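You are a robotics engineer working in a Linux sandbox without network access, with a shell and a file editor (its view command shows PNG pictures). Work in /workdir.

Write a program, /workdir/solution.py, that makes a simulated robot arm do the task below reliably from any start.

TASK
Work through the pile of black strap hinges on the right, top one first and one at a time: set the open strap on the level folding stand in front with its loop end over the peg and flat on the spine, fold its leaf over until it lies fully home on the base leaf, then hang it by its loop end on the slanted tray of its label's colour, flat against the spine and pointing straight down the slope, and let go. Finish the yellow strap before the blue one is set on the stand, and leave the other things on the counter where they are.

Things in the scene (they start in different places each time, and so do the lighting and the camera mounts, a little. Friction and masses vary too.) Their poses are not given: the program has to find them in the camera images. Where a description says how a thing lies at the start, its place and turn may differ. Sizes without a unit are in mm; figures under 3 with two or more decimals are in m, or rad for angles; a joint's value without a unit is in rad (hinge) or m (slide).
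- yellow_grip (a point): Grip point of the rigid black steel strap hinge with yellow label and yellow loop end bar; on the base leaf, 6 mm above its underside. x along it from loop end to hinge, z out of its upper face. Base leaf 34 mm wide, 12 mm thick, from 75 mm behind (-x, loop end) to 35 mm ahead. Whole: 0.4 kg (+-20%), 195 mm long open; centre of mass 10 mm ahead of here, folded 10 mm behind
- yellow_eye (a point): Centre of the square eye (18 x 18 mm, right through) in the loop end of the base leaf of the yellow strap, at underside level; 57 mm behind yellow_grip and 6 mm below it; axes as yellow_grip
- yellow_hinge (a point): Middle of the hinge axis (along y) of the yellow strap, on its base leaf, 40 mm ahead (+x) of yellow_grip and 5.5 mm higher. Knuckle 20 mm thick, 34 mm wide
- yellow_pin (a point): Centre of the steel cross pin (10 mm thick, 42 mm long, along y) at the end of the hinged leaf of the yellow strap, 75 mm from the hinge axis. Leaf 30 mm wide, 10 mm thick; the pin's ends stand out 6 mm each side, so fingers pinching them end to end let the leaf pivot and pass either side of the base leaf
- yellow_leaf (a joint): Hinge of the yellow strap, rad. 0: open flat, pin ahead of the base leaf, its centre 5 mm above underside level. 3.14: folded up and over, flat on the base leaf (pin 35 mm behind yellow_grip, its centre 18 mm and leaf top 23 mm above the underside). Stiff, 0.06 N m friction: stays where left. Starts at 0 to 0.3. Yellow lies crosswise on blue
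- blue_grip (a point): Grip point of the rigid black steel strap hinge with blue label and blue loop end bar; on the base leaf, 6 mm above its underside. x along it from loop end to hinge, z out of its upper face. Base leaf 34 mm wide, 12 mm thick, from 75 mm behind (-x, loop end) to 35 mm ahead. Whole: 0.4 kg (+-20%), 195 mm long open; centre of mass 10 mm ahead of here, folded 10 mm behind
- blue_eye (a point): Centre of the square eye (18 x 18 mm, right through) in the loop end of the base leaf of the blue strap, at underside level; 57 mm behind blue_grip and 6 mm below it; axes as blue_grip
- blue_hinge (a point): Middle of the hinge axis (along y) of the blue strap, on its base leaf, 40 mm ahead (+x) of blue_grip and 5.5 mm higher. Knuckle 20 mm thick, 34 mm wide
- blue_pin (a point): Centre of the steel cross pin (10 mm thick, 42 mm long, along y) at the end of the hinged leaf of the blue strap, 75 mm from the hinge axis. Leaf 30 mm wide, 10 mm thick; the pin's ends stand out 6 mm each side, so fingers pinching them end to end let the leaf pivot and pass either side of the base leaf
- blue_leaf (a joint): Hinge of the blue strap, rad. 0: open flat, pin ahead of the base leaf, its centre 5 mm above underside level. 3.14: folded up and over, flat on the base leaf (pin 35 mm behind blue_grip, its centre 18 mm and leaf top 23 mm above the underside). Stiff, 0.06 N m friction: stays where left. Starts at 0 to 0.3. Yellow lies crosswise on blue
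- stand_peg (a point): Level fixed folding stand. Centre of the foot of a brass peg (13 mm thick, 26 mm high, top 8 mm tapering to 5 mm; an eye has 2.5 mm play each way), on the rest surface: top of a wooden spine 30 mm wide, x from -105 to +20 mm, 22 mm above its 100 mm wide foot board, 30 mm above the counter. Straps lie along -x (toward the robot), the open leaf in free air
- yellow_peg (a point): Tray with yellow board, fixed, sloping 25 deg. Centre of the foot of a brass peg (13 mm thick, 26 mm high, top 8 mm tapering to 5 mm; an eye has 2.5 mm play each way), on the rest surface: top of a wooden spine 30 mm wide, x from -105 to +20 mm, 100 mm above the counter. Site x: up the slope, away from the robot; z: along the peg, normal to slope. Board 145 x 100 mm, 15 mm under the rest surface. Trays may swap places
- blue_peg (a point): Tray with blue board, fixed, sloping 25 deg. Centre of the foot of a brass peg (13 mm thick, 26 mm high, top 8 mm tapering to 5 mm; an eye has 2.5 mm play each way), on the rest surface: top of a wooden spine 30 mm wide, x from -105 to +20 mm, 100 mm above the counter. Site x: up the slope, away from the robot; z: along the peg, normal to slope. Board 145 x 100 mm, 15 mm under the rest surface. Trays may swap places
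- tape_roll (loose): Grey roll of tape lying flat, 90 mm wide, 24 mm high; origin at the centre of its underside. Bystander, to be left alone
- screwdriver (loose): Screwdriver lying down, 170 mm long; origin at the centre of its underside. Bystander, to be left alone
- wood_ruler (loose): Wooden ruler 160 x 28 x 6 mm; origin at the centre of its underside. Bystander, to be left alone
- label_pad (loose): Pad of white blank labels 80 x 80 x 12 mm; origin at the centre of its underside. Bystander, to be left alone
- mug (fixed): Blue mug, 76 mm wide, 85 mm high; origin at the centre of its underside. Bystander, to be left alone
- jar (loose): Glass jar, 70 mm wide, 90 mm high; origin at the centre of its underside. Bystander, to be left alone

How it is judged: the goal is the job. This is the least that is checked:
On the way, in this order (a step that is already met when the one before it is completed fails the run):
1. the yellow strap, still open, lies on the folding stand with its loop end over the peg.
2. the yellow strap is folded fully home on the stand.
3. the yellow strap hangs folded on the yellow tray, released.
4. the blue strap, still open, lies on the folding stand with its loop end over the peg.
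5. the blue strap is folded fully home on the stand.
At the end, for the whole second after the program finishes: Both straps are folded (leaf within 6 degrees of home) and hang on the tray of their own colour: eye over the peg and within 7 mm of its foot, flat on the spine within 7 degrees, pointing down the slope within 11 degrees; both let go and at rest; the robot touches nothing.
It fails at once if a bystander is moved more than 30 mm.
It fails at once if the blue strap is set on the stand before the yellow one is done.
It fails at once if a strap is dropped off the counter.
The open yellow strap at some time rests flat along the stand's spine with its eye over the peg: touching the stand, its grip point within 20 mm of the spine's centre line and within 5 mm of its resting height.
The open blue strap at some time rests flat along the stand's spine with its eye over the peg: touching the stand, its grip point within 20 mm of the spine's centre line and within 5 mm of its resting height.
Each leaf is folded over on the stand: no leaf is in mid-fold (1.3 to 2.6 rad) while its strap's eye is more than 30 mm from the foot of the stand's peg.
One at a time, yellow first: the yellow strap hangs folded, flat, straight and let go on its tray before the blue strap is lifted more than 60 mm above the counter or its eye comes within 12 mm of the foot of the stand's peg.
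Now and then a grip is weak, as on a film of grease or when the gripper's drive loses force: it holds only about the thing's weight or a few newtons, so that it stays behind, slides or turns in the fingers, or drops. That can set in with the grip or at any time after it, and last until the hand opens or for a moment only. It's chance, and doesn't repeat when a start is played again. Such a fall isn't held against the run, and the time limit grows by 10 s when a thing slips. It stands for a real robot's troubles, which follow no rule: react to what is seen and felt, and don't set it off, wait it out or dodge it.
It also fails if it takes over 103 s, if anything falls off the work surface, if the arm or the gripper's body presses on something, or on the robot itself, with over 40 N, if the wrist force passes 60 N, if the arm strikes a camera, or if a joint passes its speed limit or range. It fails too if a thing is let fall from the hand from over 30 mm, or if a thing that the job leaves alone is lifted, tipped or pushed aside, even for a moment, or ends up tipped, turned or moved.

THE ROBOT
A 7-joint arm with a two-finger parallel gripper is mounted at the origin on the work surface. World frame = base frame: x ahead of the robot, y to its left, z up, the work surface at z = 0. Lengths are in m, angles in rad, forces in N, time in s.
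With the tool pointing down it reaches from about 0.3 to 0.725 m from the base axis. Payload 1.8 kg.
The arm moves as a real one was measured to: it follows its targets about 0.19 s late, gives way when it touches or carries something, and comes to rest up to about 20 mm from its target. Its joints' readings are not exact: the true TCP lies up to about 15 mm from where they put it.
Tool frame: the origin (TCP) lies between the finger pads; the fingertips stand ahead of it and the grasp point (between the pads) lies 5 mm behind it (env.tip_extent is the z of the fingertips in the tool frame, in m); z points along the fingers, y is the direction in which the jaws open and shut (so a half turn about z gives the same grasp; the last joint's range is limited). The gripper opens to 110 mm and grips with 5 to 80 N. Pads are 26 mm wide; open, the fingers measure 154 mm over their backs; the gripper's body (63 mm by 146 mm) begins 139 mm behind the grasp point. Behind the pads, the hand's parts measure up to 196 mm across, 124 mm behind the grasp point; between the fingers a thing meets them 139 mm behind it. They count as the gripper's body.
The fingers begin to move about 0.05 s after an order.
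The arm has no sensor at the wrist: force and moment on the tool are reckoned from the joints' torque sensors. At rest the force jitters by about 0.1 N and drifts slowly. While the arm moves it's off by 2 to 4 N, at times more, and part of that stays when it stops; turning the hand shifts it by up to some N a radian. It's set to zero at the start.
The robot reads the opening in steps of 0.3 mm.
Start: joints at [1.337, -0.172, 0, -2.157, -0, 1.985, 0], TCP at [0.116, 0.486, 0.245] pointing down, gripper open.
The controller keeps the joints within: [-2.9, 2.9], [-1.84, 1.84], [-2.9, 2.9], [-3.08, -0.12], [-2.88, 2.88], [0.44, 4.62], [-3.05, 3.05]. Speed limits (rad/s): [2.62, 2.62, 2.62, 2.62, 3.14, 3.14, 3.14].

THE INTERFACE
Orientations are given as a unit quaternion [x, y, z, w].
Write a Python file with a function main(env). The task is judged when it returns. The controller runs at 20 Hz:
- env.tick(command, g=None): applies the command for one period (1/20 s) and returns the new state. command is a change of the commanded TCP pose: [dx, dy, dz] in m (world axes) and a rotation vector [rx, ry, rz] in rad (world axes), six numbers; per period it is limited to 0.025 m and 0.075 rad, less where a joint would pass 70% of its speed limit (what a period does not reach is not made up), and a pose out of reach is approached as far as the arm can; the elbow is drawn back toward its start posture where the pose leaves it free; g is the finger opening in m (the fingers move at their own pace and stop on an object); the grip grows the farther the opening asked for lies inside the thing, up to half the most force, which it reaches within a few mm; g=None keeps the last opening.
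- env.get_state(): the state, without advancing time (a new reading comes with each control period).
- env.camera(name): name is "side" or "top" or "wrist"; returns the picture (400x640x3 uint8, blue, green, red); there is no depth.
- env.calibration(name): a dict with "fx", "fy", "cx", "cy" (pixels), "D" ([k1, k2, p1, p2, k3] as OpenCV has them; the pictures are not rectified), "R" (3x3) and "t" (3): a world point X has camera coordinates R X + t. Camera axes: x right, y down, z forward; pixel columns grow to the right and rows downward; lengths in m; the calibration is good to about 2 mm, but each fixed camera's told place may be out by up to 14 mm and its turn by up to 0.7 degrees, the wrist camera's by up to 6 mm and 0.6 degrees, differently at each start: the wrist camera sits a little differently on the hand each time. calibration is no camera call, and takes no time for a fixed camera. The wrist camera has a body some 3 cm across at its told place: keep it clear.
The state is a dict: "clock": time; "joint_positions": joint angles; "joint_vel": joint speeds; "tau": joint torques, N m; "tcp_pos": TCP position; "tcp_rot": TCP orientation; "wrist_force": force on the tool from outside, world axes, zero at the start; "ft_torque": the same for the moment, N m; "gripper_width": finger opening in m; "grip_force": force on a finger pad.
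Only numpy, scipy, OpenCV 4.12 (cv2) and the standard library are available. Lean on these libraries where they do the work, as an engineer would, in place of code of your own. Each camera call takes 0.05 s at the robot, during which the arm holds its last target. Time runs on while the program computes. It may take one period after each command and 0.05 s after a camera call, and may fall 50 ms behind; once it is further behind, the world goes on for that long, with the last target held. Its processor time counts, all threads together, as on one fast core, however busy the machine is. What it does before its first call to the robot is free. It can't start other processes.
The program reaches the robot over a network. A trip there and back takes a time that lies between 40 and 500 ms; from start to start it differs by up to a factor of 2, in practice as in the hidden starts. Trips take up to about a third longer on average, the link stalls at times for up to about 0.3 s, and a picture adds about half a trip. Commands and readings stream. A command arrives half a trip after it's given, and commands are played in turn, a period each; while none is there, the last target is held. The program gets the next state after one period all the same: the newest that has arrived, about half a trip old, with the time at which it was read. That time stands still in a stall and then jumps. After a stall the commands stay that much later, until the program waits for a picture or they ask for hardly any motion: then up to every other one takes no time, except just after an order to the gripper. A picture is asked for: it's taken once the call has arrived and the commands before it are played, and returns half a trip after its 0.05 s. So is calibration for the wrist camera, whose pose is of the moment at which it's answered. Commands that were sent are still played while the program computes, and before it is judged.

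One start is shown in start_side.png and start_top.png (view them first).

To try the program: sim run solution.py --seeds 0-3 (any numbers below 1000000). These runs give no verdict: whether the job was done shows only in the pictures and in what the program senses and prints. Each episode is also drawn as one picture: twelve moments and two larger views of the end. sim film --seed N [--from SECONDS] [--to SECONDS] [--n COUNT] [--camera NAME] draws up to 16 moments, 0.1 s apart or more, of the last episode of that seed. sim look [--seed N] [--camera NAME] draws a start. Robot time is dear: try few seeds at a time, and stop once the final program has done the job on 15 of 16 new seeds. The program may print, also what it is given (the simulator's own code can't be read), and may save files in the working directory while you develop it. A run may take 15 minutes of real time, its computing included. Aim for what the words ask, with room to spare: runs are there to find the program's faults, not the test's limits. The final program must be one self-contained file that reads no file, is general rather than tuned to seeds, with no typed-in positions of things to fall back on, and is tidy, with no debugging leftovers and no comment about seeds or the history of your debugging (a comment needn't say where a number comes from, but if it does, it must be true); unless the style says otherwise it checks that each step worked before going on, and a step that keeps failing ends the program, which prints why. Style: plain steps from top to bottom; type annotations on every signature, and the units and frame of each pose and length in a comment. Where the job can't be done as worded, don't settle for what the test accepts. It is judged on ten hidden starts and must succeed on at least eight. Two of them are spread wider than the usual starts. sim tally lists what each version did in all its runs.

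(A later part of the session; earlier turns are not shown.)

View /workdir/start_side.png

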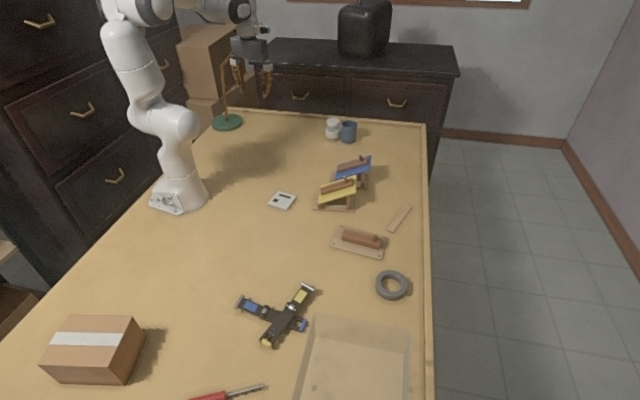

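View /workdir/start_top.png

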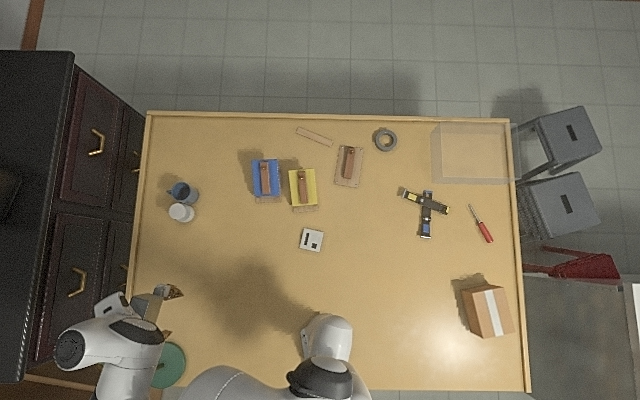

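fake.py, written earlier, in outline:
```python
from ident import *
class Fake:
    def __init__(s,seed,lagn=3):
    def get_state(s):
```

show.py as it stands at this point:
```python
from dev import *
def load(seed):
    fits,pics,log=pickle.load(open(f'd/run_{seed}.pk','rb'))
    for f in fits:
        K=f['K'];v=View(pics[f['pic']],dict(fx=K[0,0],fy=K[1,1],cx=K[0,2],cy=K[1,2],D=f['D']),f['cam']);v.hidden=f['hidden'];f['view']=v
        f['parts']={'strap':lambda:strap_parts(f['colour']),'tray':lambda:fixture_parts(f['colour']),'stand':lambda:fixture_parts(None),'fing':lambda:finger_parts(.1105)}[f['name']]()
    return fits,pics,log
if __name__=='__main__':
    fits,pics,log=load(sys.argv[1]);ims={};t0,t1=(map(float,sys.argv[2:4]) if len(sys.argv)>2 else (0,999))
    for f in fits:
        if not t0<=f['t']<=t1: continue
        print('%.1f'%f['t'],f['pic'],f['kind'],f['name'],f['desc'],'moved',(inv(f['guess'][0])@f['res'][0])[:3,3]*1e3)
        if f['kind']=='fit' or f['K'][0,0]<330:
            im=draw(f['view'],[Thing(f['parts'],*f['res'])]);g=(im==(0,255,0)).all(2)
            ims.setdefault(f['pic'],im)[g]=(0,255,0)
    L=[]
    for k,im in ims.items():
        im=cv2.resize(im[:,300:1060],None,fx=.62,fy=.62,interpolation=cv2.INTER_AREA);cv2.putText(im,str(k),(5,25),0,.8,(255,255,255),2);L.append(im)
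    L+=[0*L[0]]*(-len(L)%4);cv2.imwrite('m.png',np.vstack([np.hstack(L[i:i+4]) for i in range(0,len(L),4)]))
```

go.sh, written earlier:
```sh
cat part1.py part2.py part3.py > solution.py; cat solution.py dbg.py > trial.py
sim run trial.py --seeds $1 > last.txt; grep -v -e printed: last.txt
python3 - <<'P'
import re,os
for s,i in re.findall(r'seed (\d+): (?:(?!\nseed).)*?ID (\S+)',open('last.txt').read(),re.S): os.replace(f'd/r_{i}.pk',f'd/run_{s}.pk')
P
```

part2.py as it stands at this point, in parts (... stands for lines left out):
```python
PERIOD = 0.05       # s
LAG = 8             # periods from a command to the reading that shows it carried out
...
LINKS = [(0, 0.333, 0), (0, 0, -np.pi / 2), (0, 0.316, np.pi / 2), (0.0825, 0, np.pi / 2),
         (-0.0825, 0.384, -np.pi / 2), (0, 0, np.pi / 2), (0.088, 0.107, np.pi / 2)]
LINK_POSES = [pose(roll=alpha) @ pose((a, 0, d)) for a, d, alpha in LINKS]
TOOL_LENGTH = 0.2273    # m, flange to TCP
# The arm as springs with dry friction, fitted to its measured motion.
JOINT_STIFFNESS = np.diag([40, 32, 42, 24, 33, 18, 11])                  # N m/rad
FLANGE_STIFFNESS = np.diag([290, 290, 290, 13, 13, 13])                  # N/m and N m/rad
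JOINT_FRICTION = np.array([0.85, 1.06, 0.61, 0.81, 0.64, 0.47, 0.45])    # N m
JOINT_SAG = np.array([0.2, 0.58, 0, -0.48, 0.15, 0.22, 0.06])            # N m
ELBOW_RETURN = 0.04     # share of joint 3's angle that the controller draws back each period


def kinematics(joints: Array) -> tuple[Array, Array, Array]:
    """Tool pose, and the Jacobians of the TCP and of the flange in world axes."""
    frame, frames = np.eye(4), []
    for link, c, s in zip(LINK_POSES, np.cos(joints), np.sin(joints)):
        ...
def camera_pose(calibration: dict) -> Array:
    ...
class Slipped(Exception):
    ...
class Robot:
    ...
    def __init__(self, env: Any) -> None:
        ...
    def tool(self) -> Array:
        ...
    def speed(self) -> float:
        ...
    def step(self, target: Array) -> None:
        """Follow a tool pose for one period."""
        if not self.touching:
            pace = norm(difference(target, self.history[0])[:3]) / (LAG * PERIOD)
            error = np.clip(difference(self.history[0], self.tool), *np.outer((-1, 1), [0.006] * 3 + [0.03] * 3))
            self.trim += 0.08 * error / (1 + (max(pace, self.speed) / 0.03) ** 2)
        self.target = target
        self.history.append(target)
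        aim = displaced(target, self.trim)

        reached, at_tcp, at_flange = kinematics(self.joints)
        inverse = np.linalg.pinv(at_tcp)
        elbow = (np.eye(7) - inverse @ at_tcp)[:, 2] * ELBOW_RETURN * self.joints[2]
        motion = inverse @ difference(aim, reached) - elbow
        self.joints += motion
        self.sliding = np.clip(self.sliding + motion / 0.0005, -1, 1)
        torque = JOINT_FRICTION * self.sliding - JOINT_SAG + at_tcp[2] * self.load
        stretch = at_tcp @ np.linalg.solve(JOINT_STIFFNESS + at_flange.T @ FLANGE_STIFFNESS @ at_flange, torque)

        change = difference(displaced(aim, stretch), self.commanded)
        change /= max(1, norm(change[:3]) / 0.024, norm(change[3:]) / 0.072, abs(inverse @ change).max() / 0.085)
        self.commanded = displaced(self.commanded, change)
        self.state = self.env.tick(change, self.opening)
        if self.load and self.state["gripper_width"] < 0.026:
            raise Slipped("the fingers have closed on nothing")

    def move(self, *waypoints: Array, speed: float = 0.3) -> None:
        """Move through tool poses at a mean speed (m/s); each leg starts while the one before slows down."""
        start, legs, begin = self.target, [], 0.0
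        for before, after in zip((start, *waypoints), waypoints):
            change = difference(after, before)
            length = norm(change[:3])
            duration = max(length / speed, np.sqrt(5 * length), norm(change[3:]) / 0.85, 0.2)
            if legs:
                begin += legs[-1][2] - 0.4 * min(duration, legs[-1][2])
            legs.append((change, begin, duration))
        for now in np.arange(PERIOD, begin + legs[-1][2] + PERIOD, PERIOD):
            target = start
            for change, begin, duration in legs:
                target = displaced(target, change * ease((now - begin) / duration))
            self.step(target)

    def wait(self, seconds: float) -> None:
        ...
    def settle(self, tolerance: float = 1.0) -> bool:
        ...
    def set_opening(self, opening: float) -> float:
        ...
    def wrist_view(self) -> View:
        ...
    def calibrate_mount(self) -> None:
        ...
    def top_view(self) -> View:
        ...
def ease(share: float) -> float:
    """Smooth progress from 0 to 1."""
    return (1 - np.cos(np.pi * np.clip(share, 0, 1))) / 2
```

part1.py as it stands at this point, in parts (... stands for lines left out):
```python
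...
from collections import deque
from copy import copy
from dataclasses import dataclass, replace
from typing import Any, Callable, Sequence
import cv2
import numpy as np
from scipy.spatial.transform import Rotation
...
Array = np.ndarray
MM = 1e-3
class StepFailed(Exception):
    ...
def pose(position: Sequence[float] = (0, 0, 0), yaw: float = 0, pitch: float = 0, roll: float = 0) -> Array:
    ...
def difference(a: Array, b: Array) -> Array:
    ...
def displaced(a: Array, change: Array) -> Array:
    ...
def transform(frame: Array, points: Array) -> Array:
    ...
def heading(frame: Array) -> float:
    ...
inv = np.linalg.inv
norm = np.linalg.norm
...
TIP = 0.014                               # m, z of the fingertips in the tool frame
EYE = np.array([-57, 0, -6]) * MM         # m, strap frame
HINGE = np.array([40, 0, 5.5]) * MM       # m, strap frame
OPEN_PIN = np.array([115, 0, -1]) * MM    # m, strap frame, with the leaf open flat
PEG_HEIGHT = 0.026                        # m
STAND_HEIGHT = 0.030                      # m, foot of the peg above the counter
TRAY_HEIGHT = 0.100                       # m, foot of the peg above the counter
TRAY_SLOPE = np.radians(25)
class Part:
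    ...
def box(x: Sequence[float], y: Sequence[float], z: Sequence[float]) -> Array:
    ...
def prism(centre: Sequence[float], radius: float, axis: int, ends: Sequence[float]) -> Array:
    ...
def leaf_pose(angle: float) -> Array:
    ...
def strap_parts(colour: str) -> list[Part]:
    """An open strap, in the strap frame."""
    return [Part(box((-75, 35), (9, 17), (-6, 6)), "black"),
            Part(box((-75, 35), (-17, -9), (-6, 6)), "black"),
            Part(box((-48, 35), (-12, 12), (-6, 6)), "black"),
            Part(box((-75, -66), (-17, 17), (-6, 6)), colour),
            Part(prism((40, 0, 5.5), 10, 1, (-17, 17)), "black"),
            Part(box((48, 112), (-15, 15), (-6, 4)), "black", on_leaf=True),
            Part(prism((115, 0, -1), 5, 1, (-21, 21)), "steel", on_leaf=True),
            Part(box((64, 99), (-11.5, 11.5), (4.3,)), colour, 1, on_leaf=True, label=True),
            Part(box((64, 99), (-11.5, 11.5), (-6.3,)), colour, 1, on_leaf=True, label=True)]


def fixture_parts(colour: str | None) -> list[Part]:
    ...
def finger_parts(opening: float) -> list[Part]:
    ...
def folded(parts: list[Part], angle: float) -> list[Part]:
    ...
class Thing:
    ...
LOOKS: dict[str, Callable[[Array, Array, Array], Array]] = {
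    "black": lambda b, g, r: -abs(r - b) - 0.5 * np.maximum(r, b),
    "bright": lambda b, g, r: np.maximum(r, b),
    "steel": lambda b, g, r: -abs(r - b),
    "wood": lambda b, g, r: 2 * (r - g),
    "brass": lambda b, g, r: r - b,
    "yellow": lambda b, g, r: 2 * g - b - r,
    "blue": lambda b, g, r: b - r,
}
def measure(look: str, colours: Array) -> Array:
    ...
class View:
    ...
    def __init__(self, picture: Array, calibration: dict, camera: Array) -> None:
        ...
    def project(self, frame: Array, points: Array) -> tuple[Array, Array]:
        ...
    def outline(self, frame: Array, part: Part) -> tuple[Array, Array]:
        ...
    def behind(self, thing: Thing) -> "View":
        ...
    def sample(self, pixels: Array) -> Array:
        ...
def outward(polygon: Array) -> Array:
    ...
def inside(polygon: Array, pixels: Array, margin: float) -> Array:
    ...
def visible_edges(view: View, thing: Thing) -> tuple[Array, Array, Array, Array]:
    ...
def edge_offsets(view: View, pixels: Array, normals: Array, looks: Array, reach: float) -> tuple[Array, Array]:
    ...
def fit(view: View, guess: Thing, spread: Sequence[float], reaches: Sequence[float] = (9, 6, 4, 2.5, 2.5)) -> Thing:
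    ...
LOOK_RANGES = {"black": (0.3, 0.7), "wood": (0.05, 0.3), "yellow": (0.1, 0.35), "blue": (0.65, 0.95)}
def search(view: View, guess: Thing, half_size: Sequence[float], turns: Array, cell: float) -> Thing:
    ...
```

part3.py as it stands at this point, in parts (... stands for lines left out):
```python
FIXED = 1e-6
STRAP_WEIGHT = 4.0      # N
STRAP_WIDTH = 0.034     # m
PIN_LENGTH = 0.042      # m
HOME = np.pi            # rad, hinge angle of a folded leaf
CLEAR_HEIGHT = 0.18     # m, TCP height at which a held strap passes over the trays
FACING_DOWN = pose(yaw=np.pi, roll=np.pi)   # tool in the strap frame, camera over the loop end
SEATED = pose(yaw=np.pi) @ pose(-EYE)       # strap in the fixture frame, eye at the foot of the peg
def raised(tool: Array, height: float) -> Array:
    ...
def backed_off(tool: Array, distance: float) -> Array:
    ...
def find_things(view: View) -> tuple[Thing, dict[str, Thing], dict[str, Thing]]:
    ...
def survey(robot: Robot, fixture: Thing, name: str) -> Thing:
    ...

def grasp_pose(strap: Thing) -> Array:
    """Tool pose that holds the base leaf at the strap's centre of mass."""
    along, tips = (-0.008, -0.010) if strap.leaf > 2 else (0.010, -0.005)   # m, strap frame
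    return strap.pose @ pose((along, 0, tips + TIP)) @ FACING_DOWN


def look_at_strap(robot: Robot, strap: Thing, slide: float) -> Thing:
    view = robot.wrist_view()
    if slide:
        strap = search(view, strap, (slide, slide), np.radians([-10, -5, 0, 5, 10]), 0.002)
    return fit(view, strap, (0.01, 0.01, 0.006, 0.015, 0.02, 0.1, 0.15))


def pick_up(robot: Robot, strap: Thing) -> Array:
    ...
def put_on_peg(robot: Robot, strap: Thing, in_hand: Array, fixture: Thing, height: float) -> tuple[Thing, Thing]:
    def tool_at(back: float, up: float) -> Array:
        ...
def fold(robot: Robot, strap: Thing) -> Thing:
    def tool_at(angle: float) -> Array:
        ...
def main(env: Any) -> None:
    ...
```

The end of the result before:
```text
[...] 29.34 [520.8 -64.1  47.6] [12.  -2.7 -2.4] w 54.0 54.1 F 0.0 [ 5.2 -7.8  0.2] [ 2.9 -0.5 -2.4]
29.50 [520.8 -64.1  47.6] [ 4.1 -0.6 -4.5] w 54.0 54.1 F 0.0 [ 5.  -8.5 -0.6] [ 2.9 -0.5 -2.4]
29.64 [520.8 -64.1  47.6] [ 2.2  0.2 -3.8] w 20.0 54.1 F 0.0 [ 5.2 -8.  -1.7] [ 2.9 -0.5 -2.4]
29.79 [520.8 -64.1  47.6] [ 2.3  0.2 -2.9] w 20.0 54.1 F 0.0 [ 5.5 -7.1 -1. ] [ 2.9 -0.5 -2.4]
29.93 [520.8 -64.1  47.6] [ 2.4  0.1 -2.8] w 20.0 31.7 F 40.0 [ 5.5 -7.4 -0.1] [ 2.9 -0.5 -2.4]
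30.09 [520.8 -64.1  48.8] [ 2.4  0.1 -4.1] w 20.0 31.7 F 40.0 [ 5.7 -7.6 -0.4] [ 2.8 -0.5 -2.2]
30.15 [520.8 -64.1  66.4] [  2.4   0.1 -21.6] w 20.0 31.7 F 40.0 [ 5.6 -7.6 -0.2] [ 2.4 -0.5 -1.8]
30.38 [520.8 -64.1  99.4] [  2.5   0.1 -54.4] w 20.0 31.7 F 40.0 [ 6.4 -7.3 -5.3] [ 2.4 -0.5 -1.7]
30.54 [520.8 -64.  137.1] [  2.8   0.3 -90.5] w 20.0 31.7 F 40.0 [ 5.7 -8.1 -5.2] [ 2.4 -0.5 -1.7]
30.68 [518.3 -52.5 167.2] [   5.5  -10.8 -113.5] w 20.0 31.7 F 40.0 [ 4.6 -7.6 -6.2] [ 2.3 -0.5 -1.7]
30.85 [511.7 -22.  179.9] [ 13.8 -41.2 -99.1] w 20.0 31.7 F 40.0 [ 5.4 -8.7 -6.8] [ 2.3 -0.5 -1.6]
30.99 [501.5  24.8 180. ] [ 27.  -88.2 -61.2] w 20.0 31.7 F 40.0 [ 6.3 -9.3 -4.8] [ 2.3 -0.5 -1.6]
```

```bash
cd /workdir; cat > tune2.py <<'E'
import sys,itertools,multiprocessing as mp
from fake import Fake
import numpy as np
src=open('part1.py').read()+open('part2.py').read()
def run(p):
    prof,fs,ki,acc,lead,dur=p
    s=src.replace("0.08 * error",f"{ki} * error").replace("JOINT_FRICTION * self.sliding",f"{fs}*JOINT_FRICTION * self.sliding").replace("5 * length",f"{dur} * length")
    s=s.replace("        change = difference(displaced(aim, stretch)",f"        v1=difference(self.history[-1],self.history[-2]);v0=difference(self.history[-2],self.history[-3]);stretch+={acc}*400*(v1-v0)*[1,1,1,0,0,0]+{lead}*v1\n        change = difference(displaced(aim, stretch)")
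    if prof: s+="\ndef ease(u):\n    u=np.clip(u,0,1);return "+["","u**3*(10-15*u+6*u*u)","1-(1-u)**3*(1+3*u)"][prof]+"\n"
    G={'__name__':'__main__'};exec(s,G);pose=G['pose']
    def down(p,yaw=0,pitch=0): return pose(p,yaw,-pitch,np.pi)
    SEQ=[down([.5,.25,.25]),down([.5,-.05,.15]),down([.5,-.25,.1],-1.3),down([.505,-.24,.055],-1.3),down([.505,-.24,.03],-1.3),down([.505,-.24,.1],-1.3),down([.47,-.05,.09]),down([.5,-.048,.08]),down([.5,-.048,.047]),down([.395,-.04,.047]),down([.5,.25,.18],0,.436),down([.53,.253,.185],0,.436),down([.544,.253,.155],0,.436)]
    E=[];T=[]
    for seed in range(3):
        f=Fake(seed,2+seed);f.f=np.array([1.0,1.25,.72,.95,.75,.55,.53])*np.random.default_rng(seed).uniform(.88,1.08,7);f.b=np.array([.2,.58,0,-.48,.15,.22,.06])+np.random.default_rng(seed).normal(0,.07,7)
        f.calibration=lambda n:dict(R=np.eye(3),t=np.zeros(3));r=G['Robot'](f)
        for X in SEQ:
            t=f.t;r.move(X);T.append(f.t-t);e=[]
            for i in range(22): r.step(X);e.append(np.linalg.norm(r.tool[:3,3]-X[:3,3])*1e3)
            E.append(e)
    E=np.array(E);k=[5,7,10,14,21]
    return f'{p} T {np.mean(T):.2f} mean {E.mean(0)[k].round(1)} p90 {np.percentile(E,90,0)[k].round(1)}'
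with mp.Pool(4) as P:
    for r in P.imap(run,eval(sys.argv[1])): print(r)
E
OMP_NUM_THREADS=1 python3 tune2.py "list(itertools.product([0,1,2],[.85,1],[.05],[0,.008,.016],[0],[5]))+[(0,1,.08,0,0,5),(2,1,.05,0,0,8),(1,1,.05,0,0,8),(2,1,.05,.016,1,5),(2,1,.05,.012,0,7)]"
```

```text
(0, 0.85, 0.05, 0, 0, 5) T 0.87 mean [4.  3.5 2.9 2.3 1.4] p90 [6.8 5.3 4.4 3.7 2.2]
(0, 0.85, 0.05, 0.008, 0, 5) T 0.87 mean [4.8 3.2 2.3 1.7 1.2] p90 [7.6 4.6 3.5 2.8 2. ]
(0, 0.85, 0.05, 0.016, 0, 5) T 0.87 mean [7.6 4.7 2.8 1.7 1.4] p90 [12.8  7.1  3.8  2.8  2.2]
(0, 1, 0.05, 0, 0, 5) T 0.87 mean [3.8 3.5 2.8 2.  1.4] p90 [6.2 5.1 4.6 3.3 2.2]
(0, 1, 0.05, 0.008, 0, 5) T 0.87 mean [4.2 2.9 2.1 1.4 1. ] p90 [6.3 4.5 3.2 2.  1.4]
(0, 1, 0.05, 0.016, 0, 5) T 0.87 mean [7.  4.3 2.5 1.3 1.2] p90 [11.   6.   3.7  2.2  2. ]
(1, 0.85, 0.05, 0, 0, 5) T 0.87 mean [3.9 3.4 3.1 2.3 1.5] p90 [7.1 5.3 4.5 3.6 2.2]
(1, 0.85, 0.05, 0.008, 0, 5) T 0.87 mean [4.4 3.1 2.2 1.7 1.2] p90 [6.6 4.9 3.6 3.1 2. ]
(1, 0.85, 0.05, 0.016, 0, 5) T 0.87 mean [6.6 4.3 2.5 1.7 1.4] p90 [11.   6.   3.6  3.   2.2]
(1, 1, 0.05, 0, 0, 5) T 0.87 mean [3.9 3.5 3.  2.  1.3] p90 [6.2 5.4 4.6 3.3 2.2]
(1, 1, 0.05, 0.008, 0, 5) T 0.87 mean [3.8 2.9 2.1 1.4 0.9] p90 [5.9 4.7 3.3 2.1 1.4]
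(1, 1, 0.05, 0.016, 0, 5) T 0.87 mean [6.  3.9 2.2 1.4 1.2] p90 [9.3 5.6 3.3 2.  1.8]
(2, 0.85, 0.05, 0, 0, 5) T 0.87 mean [3.4 3.2 2.7 1.9 1.3] p90 [5.9 4.9 4.1 3.1 2. ]
(2, 0.85, 0.05, 0.008, 0, 5) T 0.87 mean [3.3 2.6 1.9 1.5 1.1] p90 [5.2 4.1 3.  2.5 1.7]
(2, 0.85, 0.05, 0.016, 0, 5) T 0.87 mean [4.9 3.2 2.  1.5 1.2] p90 [7.7 4.5 3.4 2.4 2.1]
(2, 1, 0.05, 0, 0, 5) T 0.87 mean [3.3 3.1 2.6 1.7 1.2] p90 [5.1 5.2 4.2 2.6 2.3]
(2, 1, 0.05, 0.008, 0, 5) T 0.87 mean [2.9 2.4 1.7 1.2 0.8] p90 [4.8 4.  2.6 1.7 1.1]
(2, 1, 0.05, 0.016, 0, 5) T 0.87 mean [4.3 2.8 1.6 1.2 1. ] p90 [6.6 4.4 2.6 1.9 1.6]
(0, 1, 0.08, 0, 0, 5) T 0.87 mean [3.9 3.5 2.7 2.1 1.5] p90 [6.3 5.1 4.3 3.1 2.8]
(2, 1, 0.05, 0, 0, 8) T 1.02 mean [2.7 2.6 2.  1.4 1.1] p90 [4.4 4.4 3.4 2.2 2.2]
(1, 1, 0.05, 0, 0, 8) T 1.02 mean [3.2 2.9 2.5 1.7 1.2] p90 [4.8 4.6 4.1 2.6 2.1]
(2, 1, 0.05, 0.016, 1, 5) T 0.87 mean [3.3 2.6 1.8 1.1 0.9] p90 [5.1 3.9 2.9 1.9 1.4]
(2, 1, 0.05, 0.012, 0, 7) T 0.97 mean [2.7 2.  1.4 1.  0.8] p90 [4.5 3.  2.1 1.6 1.1]
```

```bash
cd /workdir; cat > dev4.py <<'E'
from show import *
fits,pics,log=load(0);out=[]
for f in fits:
    if f['name']=='strap' and f['pic'] in (8,9,10,14):
        v=f['view'];t=Thing(f['parts'],*f['res']);t2=fit(v,replace(t,leaf=np.pi),(.01,.01,.01,.01,.03,.03,1e-6),(4,2.5,2.5));print(desc(t),desc(t2))
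        c=v.project(t.pose,np.array([[-.012,0,.01]]))[0][0].astype(int)*4
        out.append(np.vstack([draw(v,[x],4)[c[1]-420:c[1]+420,c[0]-200:c[0]+200] for x in (t,t2)]))
cv2.imwrite('m.png',np.hstack(out))
E
python3 dev4.py
```

View /workdir/m.png

```text
[512.9 -62.7  43.5] [169.9   0.4   0.3] leaf 3.09 sup 0.85 [512.6 -62.5  44.4] [170.    1.9   0.3] leaf 3.14 sup 0.71
[410.9 409.5 102.7] [-179.8   26.6   -0.1] leaf 3.10 sup 0.91 [410.5 409.5 103.8] [-179.8   28.    -0.1] leaf 3.14 sup 0.84
[451.2 419.9  82.6] [-179.7   25.3   -0.2] leaf 3.07 sup 0.87 [450.3 419.9  83.1] [-179.6   26.9   -0.2] leaf 3.14 sup 0.80
[510.2 -61.7  39.5] [169.9  -0.1   0.3] leaf 3.08 sup 0.81 [509.2 -61.5  39.5] [170.    1.4   0.3] leaf 3.14 sup 0.70
```

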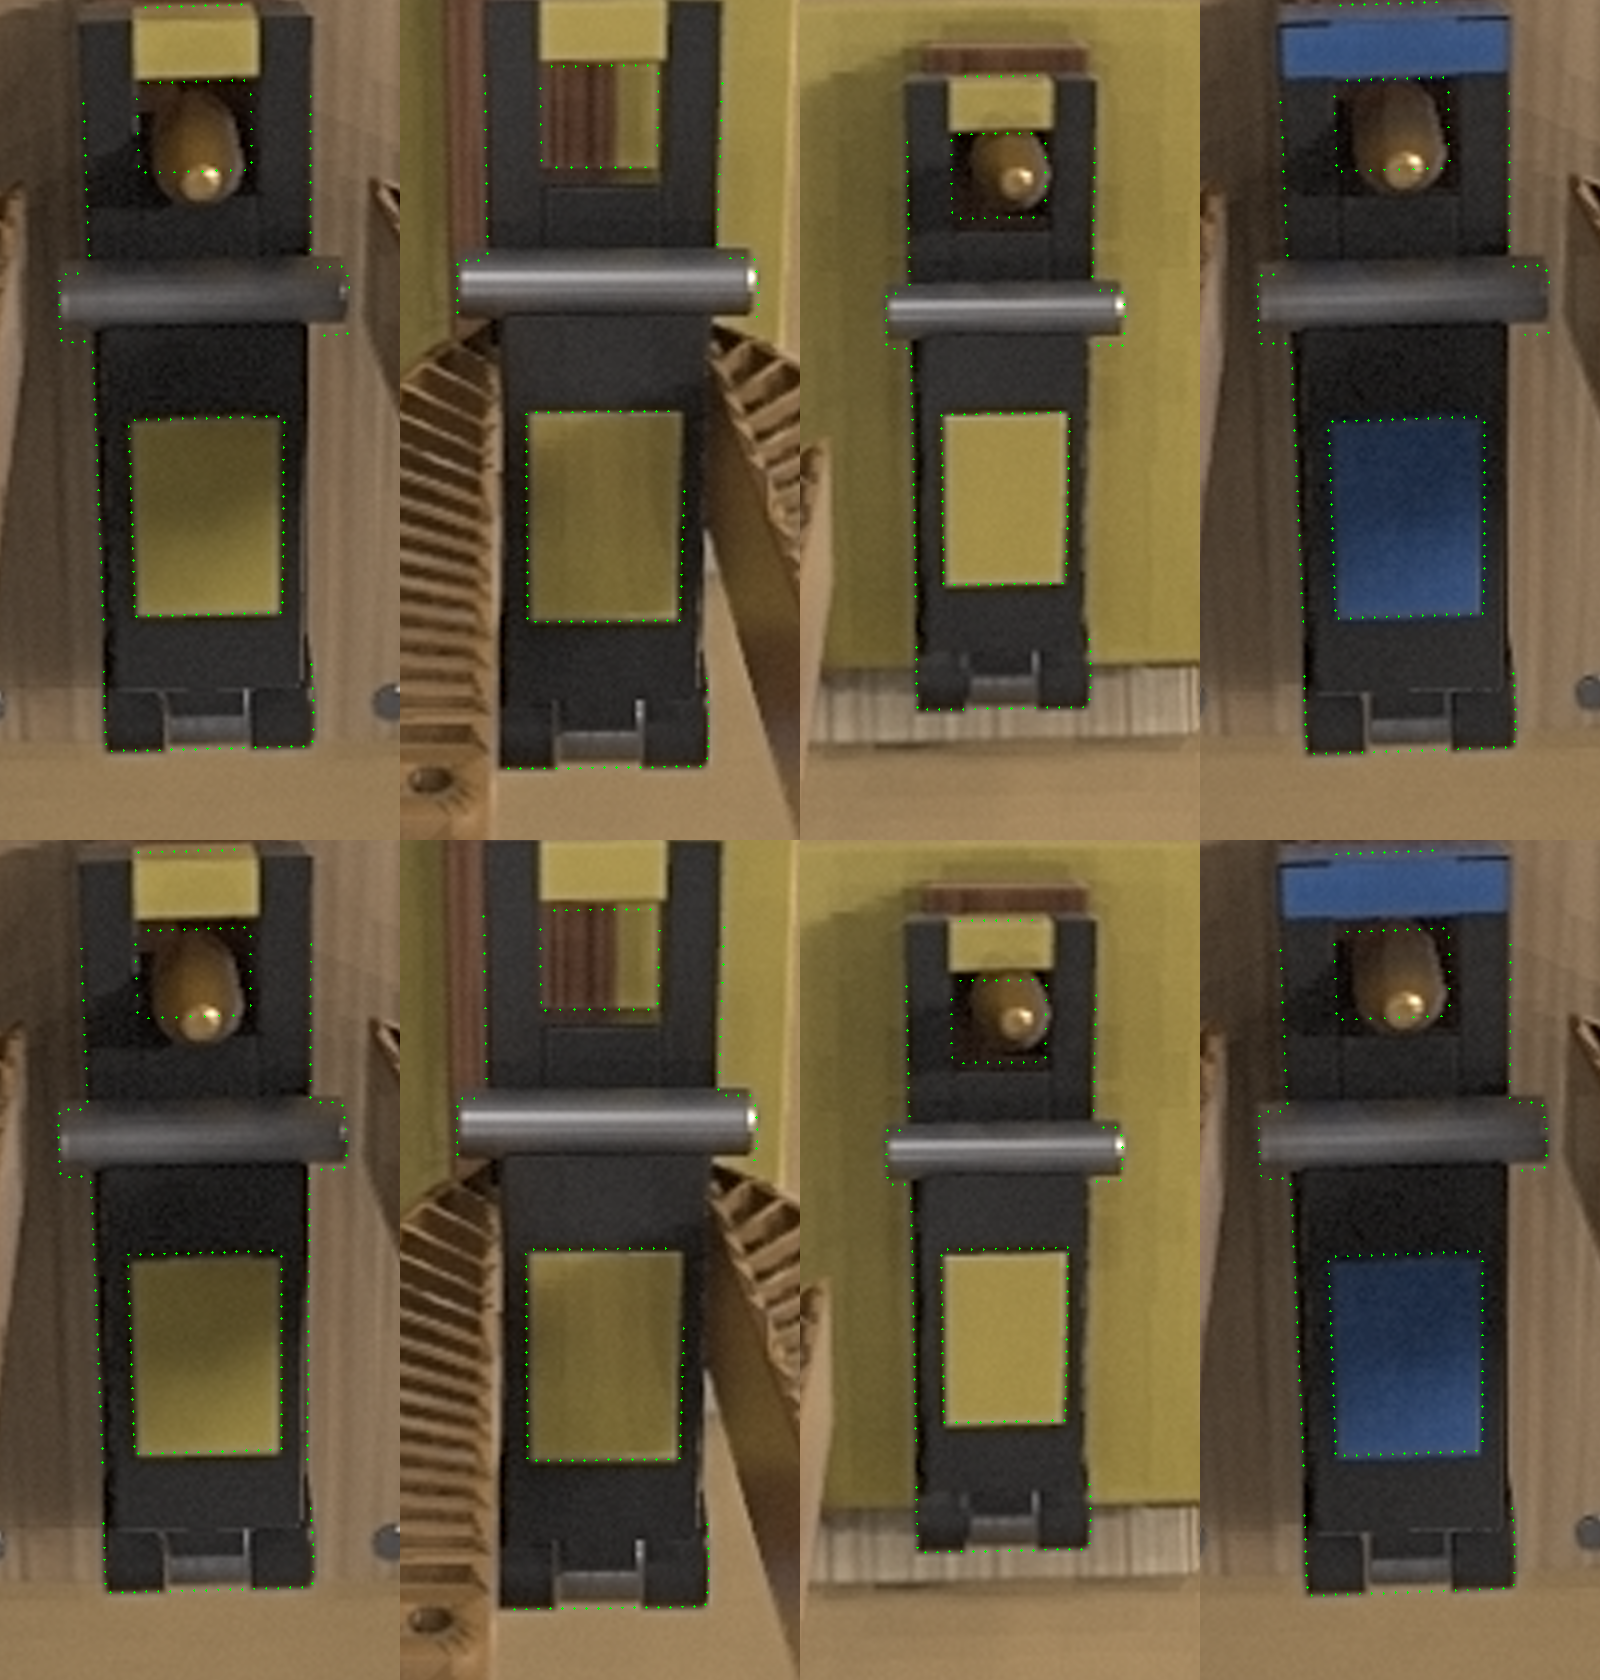

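```bash
cd /workdir; python3 - <<'E'
s=open('part2.py').read()
s=s.replace("0.08 * error","0.055 * error")
s=s.replace("""        change = difference(displaced(aim, stretch)""","""        stretch[:3] += INERTIA * (target - 2 * self.history[-2] + self.history[-3])[:3, 3] / PERIOD ** 2

        change = difference(displaced(aim, stretch)""").replace("torque)\n\n        stretch","torque)\n        stretch")
s=s.replace("ELBOW_RETURN = 0.04 ","INERTIA = 0.009         # m of stretch per m/s^2 of the tool\nELBOW_RETURN = 0.04 ")
s=s.replace("speed: float = 0.3)","speed: float = 0.27)").replace("5 * length), norm(change[3:]) / 0.85","6 * length), norm(change[3:]) / 0.8")
s=s.replace("""    \"\"\"Smooth progress from 0 to 1.\"\"\"
    return (1 - np.cos(np.pi * np.clip(share, 0, 1))) / 2""","""    \"\"\"Smooth progress from 0 to 1 that ends gently.\"\"\"
    share = min(max(share, 0.0), 1.0)
    return 1 - (1 - share) ** 3 * (1 + 3 * share)""")
s=s.replace("0.4 * min(duration","0.5 * min(duration")
open('part2.py','w').write(s)
s=open('part1.py').read()
s=s.replace("(64, 99), (-11.5, 11.5), (-6.3,)","(63, 98), (-11.5, 11.5), (-6.3,)")
open('part1.py','w').write(s)
s=open('part3.py').read()
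s=s[:s.index("def look_at_strap")]+'''def seat_error(strap: Thing, fixture: Thing) -> Array:
    """The eye's place relative to the foot of the peg (m) and the strap's turn from straight (rad), fixture frame."""
    return difference(inv(fixture.pose) @ strap.pose @ inv(SEATED), np.eye(4))


def is_seated(strap: Thing, fixture: Thing) -> bool:
    """Whether the strap lies flat along the spine with its eye over the peg."""
    return bool((abs(seat_error(strap, fixture)) < (0.011, 0.011, 0.010, 0.1, 0.1, 0.14)).all())


def hover_over(robot: Robot, strap: Thing) -> None:
    """Bring the open hand to where the wrist camera sees the whole strap."""
    robot.opening = 0.09
    hover = backed_off(grasp_pose(strap), 0.075)
    if norm((hover - robot.target)[:2, 3]) < 0.06:
        robot.move(hover)
    else:
        robot.move(raised(robot.target, CLEAR_HEIGHT), raised(hover, CLEAR_HEIGHT), hover)
    robot.settle()


def look_at(robot: Robot, strap: Thing, slide: float) -> Thing:
    """Measure a strap that lies within a distance (m) of where it is thought to be."""
    view = robot.wrist_view()
    strap = search(view, strap, (slide, slide), np.radians([-10, -5, 0, 5, 10]), 0.002)
    return fit(view, strap, (0.01, 0.01, 0.006, 0.015, 0.02, 0.1, 0.15))


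def find_fallen(robot: Robot, strap: Thing) -> Thing:
    robot.move(raised(robot.target, 0.2))
    robot.settle()
    view = robot.wrist_view()
    level = pose((*strap.pose[:2, 3], 0.012))
    strap = search(view, replace(strap, pose=level), (0.2, 0.25), np.radians(np.arange(0, 360, 7.5)), 0.004)
    hover_over(robot, strap)
    view = robot.wrist_view()
    strap = search(view, strap, (0.03, 0.03), np.radians([-10, -5, 0, 5, 10]), 0.002)
    return fit(view, strap, (0.01, 0.01, 0.02, 0.1, 0.2, 0.1, 0.2))


def approach(robot: Robot, grasp: Array) -> None:
    """Bring the open fingers to a grasp pose, from above unless they are at its level already."""
    if (inv(grasp) @ robot.target)[2, 3] < -0.03:
        robot.move(backed_off(grasp, 0.025))
        robot.settle(0.004)
        robot.touching = True
        robot.move(grasp, speed=0.05)
        robot.settle()
    else:
        robot.move(grasp)
        robot.settle(0.0035)
        robot.touching = True


def pick_up(robot: Robot, strap: Thing) -> Thing:
    """Grip the base leaf; return the strap with its pose in the tool frame."""
    robot.opening = 0.054
    approach(robot, grasp_pose(strap))
    if abs(robot.set_opening(0.02) - STRAP_WIDTH) > 0.005:
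        raise Slipped("the fingers did not close on the base leaf")
    robot.load, robot.touching = STRAP_WEIGHT, False
    x, _, z = (inv(robot.tool) @ strap.pose)[:3, 3]
    return replace(strap, pose=pose((x, 0, z)) @ inv(FACING_DOWN))


def look_at_held(robot: Robot, held: Thing, fixture: Thing, slide: float) -> tuple[Thing, Thing]:
    """Measure the held strap (tool frame) and the fixture under it in one picture."""
    view = robot.wrist_view()
    strap = fit(view, replace(held, pose=robot.tool @ held.pose), (0.006, 0.001, 0.004, 0.015, 0.08, 0.015, 0.03))
    if strap.support < 0.55:
        raise Slipped("the strap has moved in the fingers")
    view = view.behind(strap)
    if slide:
        fixture = search(view, fixture, (slide, slide), np.zeros(1), 0.0015)
    fixture = fit(view, fixture, (0.005, 0.005, 0.002, 0.006, 0.006, 0.01, FIXED))
    return replace(strap, pose=inv(robot.tool) @ strap.pose), fixture


def put_on_peg(robot: Robot, held: Thing, fixture: Thing, height: float) -> tuple[Thing, Thing]:
    """Carry the held strap at a TCP height (m), lower its eye over the fixture's peg and let go."""
    def tool_at(back: float, up: float) -> Array:
        return fixture.pose @ pose((-back, 0, up)) @ SEATED @ inv(held.pose)

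    def error() -> Array:
        return seat_error(replace(held, pose=robot.tool @ held.pose), fixture)

    hover = tool_at(0.03, 0.042)
    robot.move(raised(robot.target, height), raised(hover, height), hover)
    robot.settle()
    held, fixture = look_at_held(robot, held, fixture, 0.02)
    for _ in range(3):
        for _ in range(3):
            robot.move(tool_at(0, PEG_HEIGHT + 0.008))
            robot.settle(0.002)
            held, fixture = look_at_held(robot, held, fixture, 0)
            print("align", error() * 1e3)
            if norm(error()[:2]) < 0.003:
                break
        robot.touching = True
        robot.move(tool_at(0, -0.003), speed=0.045)
        robot.settle()
        print("seat", error() * 1e3)
        if error()[2] < 0.008:
            break
        robot.touching = False
    else:
        raise StepFailed("the eye does not go over the peg")
    robot.load = 0
    robot.set_opening(0.062)
    robot.touching = False
    return replace(held, pose=fixture.pose @ SEATED), fixture


def fold(robot: Robot, strap: Thing) -> Thing:
    """Pinch the pin lightly and lead it around the hinge until the leaf is home."""
    def tool_at(angle: float) -> Array:
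        pin = transform(leaf_pose(angle), OPEN_PIN)
        return strap.pose @ pose(pin + (0, 0, TIP - 0.010)) @ FACING_DOWN

    robot.opening = 0.062
    approach(robot, tool_at(strap.leaf))
    robot.set_opening(PIN_LENGTH - 0.003)
    sweep = HOME + 0.08 - strap.leaf
    for share in np.linspace(0, 1, int(10 + 16 * sweep)):
        robot.step(tool_at(strap.leaf + sweep * (1 - np.cos(np.pi * share)) / 2))
    robot.settle()
    print("end", (inv(tool_at(HOME)) @ robot.tool)[:3, 3] * 1e3, robot.state["grip_force"], robot.state["gripper_width"])
    robot.set_opening(0.056)
    robot.touching = False
    return replace(strap, leaf=HOME)


def work_on(robot: Robot, colour: str, strap: Thing, stand: Thing, tray: Thing) -> Thing:
    hover_over(robot, strap)
    strap = look_at(robot, strap, 0.05)
    for _ in range(8):
        home = strap.leaf > HOME - 0.08
        print(colour, "sup %.2f leaf %.2f" % (strap.support, strap.leaf), "stand", seat_error(strap, stand) * 1e3, "tray", seat_error(strap, tray) * 1e3)
        try:
            if strap.support < 0.45:
                raise Slipped("the strap is not where it was left")
            if home and is_seated(strap, tray):
                return stand
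            if home:
                strap, tray = put_on_peg(robot, pick_up(robot, strap), tray, CLEAR_HEIGHT)
                robot.move(backed_off(robot.target, 0.06))
                robot.settle()
            elif is_seated(strap, stand):
                strap = fold(robot, strap)
            else:
                strap, stand = put_on_peg(robot, pick_up(robot, strap), stand, 0.09)
            strap = look_at(robot, strap, 0.01)
        except Slipped as slip:
            print(f"{colour} strap: {slip}")
            robot.load, robot.touching, robot.opening = 0, False, 0.062
            strap = find_fallen(robot, replace(strap, pose=robot.tool))
    raise StepFailed(f"the {colour} strap could not be finished")


def main(env: Any) -> None:
    robot = Robot(env)
    stand, trays, straps = find_things(robot.top_view())
    robot.move(pose((0.35, 0.38, 0.24), yaw=0.6, roll=np.pi))
    robot.calibrate_mount()
    for colour in sorted(trays, key=lambda c: -trays[c].pose[1, 3]):
        trays[colour] = survey(robot, trays[colour], f"{colour} tray")
    stand = survey(robot, stand, "stand")
    for colour in ("yellow", "blue"):
        stand = work_on(robot, colour, straps[colour], stand, trays[colour])
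    print("done")
'''
open('part3.py','w').write(s)
E
sed -i 's/^def print(\*a).*/def print(*a): _p("%.1f"%_R[0].state["clock"],*a)/' dbg.py; bash go.sh 0-3
```

```text
seed 0: ran (70.9 s, 0.14 s of it while the program computed)
  peaks (forces smoothed over 0.04 s; joint_speed as a share of its limit): {'wrist_N': 9.75, 'joint_speed': 0.38}
    11.0 yellow sup 0.78 leaf 0.14 stand [   -4.2  -236.2   -20.7     0.9    -0.6 -1474.3] tray [  -26.2  -720.1   -82.1  -369.8   329.6 -1629.9]
    18.2 align [ 6.4 -1.7 32.  -0.9  8.9  3. ]
    19.1 align [ 6.7  2.8 33.1 -1.4 11.3  2.8]
    20.1 align [-0.5 -0.1 35.  -2.8 -5.2 -0.9]
    21.2 seat [-1.7 -0.6 -3.  -1.   1.4 -3. ]
    22.0 yellow sup 0.88 leaf 0.12 stand [ -1.3  -0.4  -2.5   0.7 -14.   -1.1] tray [  22.1 -485.9  -85.9  -49.9  426.5 -186.7]
    27.6 end [ 2.4 -1.2  1.6] 6.338439737082808 0.039039000000000004
    28.7 yellow sup 0.87 leaf 3.13 stand [  0.9   1.6  -1.2  -2.3 -19.   29.2] tray [  24.9 -484.5  -85.8  -46.5  422.3 -156.2]
    36.4 align [ 2.5  1.4 32.  -0.   3.7  1.4]
    37.6 seat [ 0.3 -0.1  3.4 -2.4 -1.8  6.7]
    39.4 yellow sup 0.86 leaf 3.09 stand [-156.   471.5   69.7   15.8 -444.4  198.3] tray [ -2.4  -0.7   1.6 -29.7  -0.8   8.8]
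    43.2 blue sup 0.89 leaf 0.29 stand [  41.4 -171.6  -33.2    3.3    0.9  -12. ] tray [-108.8 -431.9  -60.   -21.7  442.  -103.8]
    49.8 align [ 6.8  3.5 34.1 -1.9 -0.1  1.9]
    50.7 align [ 6.  -4.6 32.5 -4.3 18.8 -3.4]
    51.8 align [-0.2  0.2 35.2 -2.5 -3.1  7.3]
    52.9 seat [-1.8  0.6 -1.9 -1.6  0.1  5.8]
    53.7 blue sup 0.90 leaf 0.25 stand [-2.3  0.8 -2.2  2.1 -7.1  7.6] tray [-120.4 -255.2  -20.6  -19.3  435.   -83.8]
    59.0 end [2.4 0.2 4.5] 6.432609084477772 0.039039000000000004
    59.7 blue sup 0.84 leaf 3.11 stand [ 0.8  0.4 -2.1  0.1 -1.3  3.9] tray [-117.6 -255.8  -21.8  -21.9  440.8  -87. ]
    66.5 align [ 1.5  0.5 33.1 -2.4  5.5 -4.1]
    67.6 seat [-1.1  0.3  2.2 -1.3  3.   4.6]
    69.5 blue sup 0.87 leaf 3.09 stand [  70.1  273.    69.6   21.7 -438.4  106.3] tray [-2.1 -0.1  1.1  2.3  2.5  9. ]
    69.5 done
    ID 1.2776
seed 1: ran (75.13 s, 0.14 s of it while the program computed)
  peaks (forces smoothed over 0.04 s; joint_speed as a share of its limit): {'wrist_N': 10.83, 'joint_speed': 0.56}
    9.5 yellow sup 0.81 leaf 0.18 stand [ -156.3  -227.8   -20.1    -3.6    -3.8 -1150.2] tray [  30.5 -658.7 -117.7 -217.   408.7 -990.8]
    15.8 align [ 8.  -1.7 33.3  1.  -2.3  2.6]
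    16.9 align [ 6.   2.9 33.6 -1.8  5.5  1.6]
    17.7 align [ 0.5 -1.  33.9 -3.2  0.8 -4.1]
    18.9 seat [-0.8 -0.1 -1.6 -3.5 -0.2 -2.9]
    19.5 yellow sup 0.87 leaf 0.05 stand [  0.2   0.   -2.2  -5.5 -11.8  -2.3] tray [ 148.2 -408.3 -150.8   38.8  432.4  138.9]
    24.4 end [-0.8 -1.4  1. ] 14.384800564221223 0.039312
    25.0 yellow sup 0.79 leaf 3.11 stand [  1.7   1.2  -3.   -8.9  -8.  -14.3] tray [ 149.1 -406.8 -152.    32.5  436.2  127.9]
    30.9 align [ 2.3  1.7 33.6  5.1  3.2 -3.1]
    32.0 seat [ 0.6  0.3  1.1 -3.2 -3.7  1.3]
    33.7 yellow sup 0.88 leaf 3.12 stand [-143.3  441.9   63.4  -41.9 -447.  -127.3] tray [-3.1 -0.3 -1.3  4.6 -3.8  2.6]
    37.1 blue sup 0.93 leaf 0.06 stand [-146.3 -153.7  -36.5   -7.7   -1.2  465.4] tray [ -18.6 -351.2 -103.9  136.   422.2  616.4]
    44.2 align [  2.6  -1.4  33.8  -1.7 -11.7   0.7]
    45.4 seat [ 0.2 -1.2 12.3 -1.6 -5.7 -0.2]
    46.7 blue strap: the strap has moved in the fingers
    49.5 blue sup 0.85 leaf 0.15 stand [  -5.5    1.1    1.2  -18.9 -127.4   32.7] tray [ 101.2 -176.  -117.6   39.6  309.8  189.6]
    55.0 align [10.8 -0.6 34.1 -5.3  5.8  1.1]
    56.2 align [ 0.1 -0.3 33.7 -0.8 14.2 -4.4]
    57.4 seat [-0.5  0.6  0.2 -0.5 -2.1 -2.1]
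    58.0 blue sup 0.81 leaf -0.00 stand [-0.1  1.2 -2.3 -4.1 -7.   2.1] tray [ 105.  -174.6 -123.    39.4  432.6  161.6]
    63.5 end [0.7 0.1 1.2] 14.147989803459495 0.039312
    64.3 blue sup 0.74 leaf 3.10 stand [  0.5   0.6  -3.   -5.4  -5.2 -23.7] tray [ 105.3 -175.1 -123.9   32.3  434.6  136.6]
    70.1 align [ 3.9  0.9 32.8 -4.6  6.3  0.3]
    70.8 align [ 0.5 -2.3 33.1 -8.1  4.  -2.1]
    71.9 seat [ 0.4  0.2  0.3 -1.7 -1.2  1.8]
    73.7 blue sup 0.86 leaf 3.09 stand [-120.5  207.2   66.2  -41.8 -440.1 -153.8] tray [-2.  -1.   0.8  2.5 -2.3  0.6]
    73.7 done
    ID 1.2930
seed 2: ran (68.82 s, 0.12 s of it while the program computed)
  peaks (forces smoothed over 0.04 s; joint_speed as a share of its limit): {'wrist_N': 11.64, 'joint_speed': 0.48}
    11.2 yellow sup 0.79 leaf 0.07 stand [   -1.1  -320.1   -22.7    -3.2    -1.3 -1856.1] tray [   34.8  -632.4  -121.2  -398.2   319.5 -1795.2]
    18.9 align [ 8.5 -0.3 34.4  0.5 -3.7  4. ]
    19.8 align [-0.   1.5 33.8 -1.5 -2.2  0.2]
    20.9 seat [-1.3 -0.4 -3.6 -0.3  4.3  0.2]
    21.6 yellow sup 0.90 leaf 0.02 stand [-0.  -0.1 -3.9 -3.  -6.9  3. ] tray [  35.7 -310.5  -97.2   14.8  435.2   30.4]
    27.0 end [-0.2 -0.4  1. ] 6.410735908721108 0.039039000000000004
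    27.9 yellow sup 0.82 leaf 3.10 stand [-0.4  0.4 -4.  -2.6 -1.4  8. ] tray [  35.3 -310.1  -97.2   16.3  440.7   35.2]
    35.1 align [ 3.7  1.5 31.6  2.   2.7 -0.7]
    35.9 align [  0.3   1.1  35.1   2.1 -15.7  -0.4]
    37.0 seat [ 0.5 -0.   2.6 -3.1 -8.2  1.1]
    39.2 yellow sup 0.86 leaf 3.10 stand [ -70.7  322.4   66.9   11.6 -443.2  -10.5] tray [-2.7 -0.2  1.4 31.4 -2.1  2.6]
    42.7 blue sup 0.90 leaf 0.23 stand [  57.9 -261.   -34.1    2.3    0.6  -60.1] tray [  48.4 -741.4 -129.6   -2.2  444.3    7. ]
    48.9 align [ 1.2  0.4 35.3  1.4 -5.6  2.6]
    50.0 seat [-0.1 -0.2 -3.3  1.8  1.8  0.5]
    50.8 blue sup 0.90 leaf 0.16 stand [ 0.3 -0.2 -2.8  0.6 -2.   2.6] tray [  -5.9 -483.6  -71.3    8.2  442.    68.2]
    55.6 end [-1.4 -0.1  3. ] 6.41512407113396 0.039039000000000004
    56.4 blue sup 0.86 leaf 3.10 stand [-0.1 -0.2 -3.7 -1.4  1.4  2.5] tray [  -6.6 -483.7  -72.     6.2  445.3   68.6]
    63.6 align [ 2.1  2.1 32.1  0.9 -1.6  0.8]
    64.5 align [ 0.4  0.6 33.3  1.5  2.3 -0.3]
    65.6 seat [-1.2  0.6  1.1  2.9  3.7  4.8]
    67.4 blue sup 0.86 leaf 3.08 stand [   2.   491.6   69.3   -6.6 -438.1  -56.8] tray [-2.4  0.2  0.   2.2  4.5  2.9]
    67.4 done
    ID 1.3088
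seed 3: ran (69.67 s, 0.17 s of it while the program computed)
  peaks (forces smoothed over 0.04 s; joint_speed as a share of its limit): {'wrist_N': 9.23, 'joint_speed': 0.41}
    10.8 yellow sup 0.76 leaf 0.20 stand [ -204.5  -538.4   -21.6    -0.6    -5.7 -1987.7] tray [ -240.4  -725.8     5.   -430.9   291.9 -1945.4]
    18.8 align [ 7.  -3.9 34.3 -3.9 -7.4  0.9]
    19.9 align [ 7.3  3.3 33.5 -1.7  4.9  1.2]
    20.9 align [-0.1  0.3 34.8 -0.5 -2.8  1.6]
    22.0 seat [-1.6  0.  -0.8 -0.8  0.2  0.6]
    22.8 yellow sup 0.86 leaf 0.18 stand [-2.4  0.2 -2.1 -1.3 -5.8  0.6] tray [ -51.7 -183.5  -56.5    8.4  437.3    1. ]
    28.2 end [1.5 0.5 3.4] 14.323686445131898 0.039312
    28.9 yellow sup 0.84 leaf 3.11 stand [ -0.3   0.3  -2.   -3.1 -10.5  28.3] tray [ -49.7 -183.4  -57.3   12.8  432.4   28.7]
    35.1 align [  1.9   0.9  35.4  -1.7 -10.7  -3.4]
    36.2 seat [ 0.9 -0.2  4.4 -3.5 -3.4 -3.4]
    38.1 yellow sup 0.94 leaf 3.11 stand [  16.3  192.6   68.8   -5.8 -448.     7.4] tray [-3.4 -0.9  1.8  3.7 -4.5  0.2]
    42.0 blue sup 0.92 leaf 0.07 stand [-140.6 -490.9  -33.3    2.7   -6.8 -235.4] tray [-128.5 -879.3  -39.4  -80.5  431.3 -309.4]
    48.5 align [ 6.5 -0.8 32.8 -2.1 -2.6  2.6]
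    49.7 align [ 8.5  0.5 33.8 -4.   8.5 -3.9]
    50.7 align [ 0.1 -0.8 33.9 -2.4  7.  -1.8]
    51.8 seat [-1.4 -0.2 -1.7 -1.8  0.5 -1.1]
    52.5 blue sup 0.85 leaf 0.03 stand [-1.1 -0.4 -1.8 -1.   1.5 -2.6] tray [  43.8 -401.5  -93.3  -33.6  445.6  -80.4]
    57.6 end [ 0.2  0.5 -0.5] 14.213936977030244 0.039312
    58.4 blue sup 0.76 leaf 3.13 stand [-1.6 -0.4 -4.6 -1.  -3.6 24. ] tray [  42.2 -401.5  -95.6  -27.9  440.8  -54.2]
    64.8 align [ 1.8  1.3 31.8 -0.1 11.5 -3.1]
    65.9 seat [ 0.5  1.1  2.5 -2.7  0.   4.7]
    68.2 blue sup 0.92 leaf 3.08 stand [-119.4  400.9   70.5   31.1 -440.2   94.5] tray [-2.2  1.3  1.5  1.5  2.3  8.2]
    68.2 done
    ID 1.3058
seed 0 drawn, picture: /workdir/pics/film_37_0.png
seed 1 drawn, picture: /workdir/pics/film_37_1.png
seed 2 drawn, picture: /workdir/pics/film_37_2.png
seed 3 drawn, picture: /workdir/pics/film_37_3.png
4 run
```

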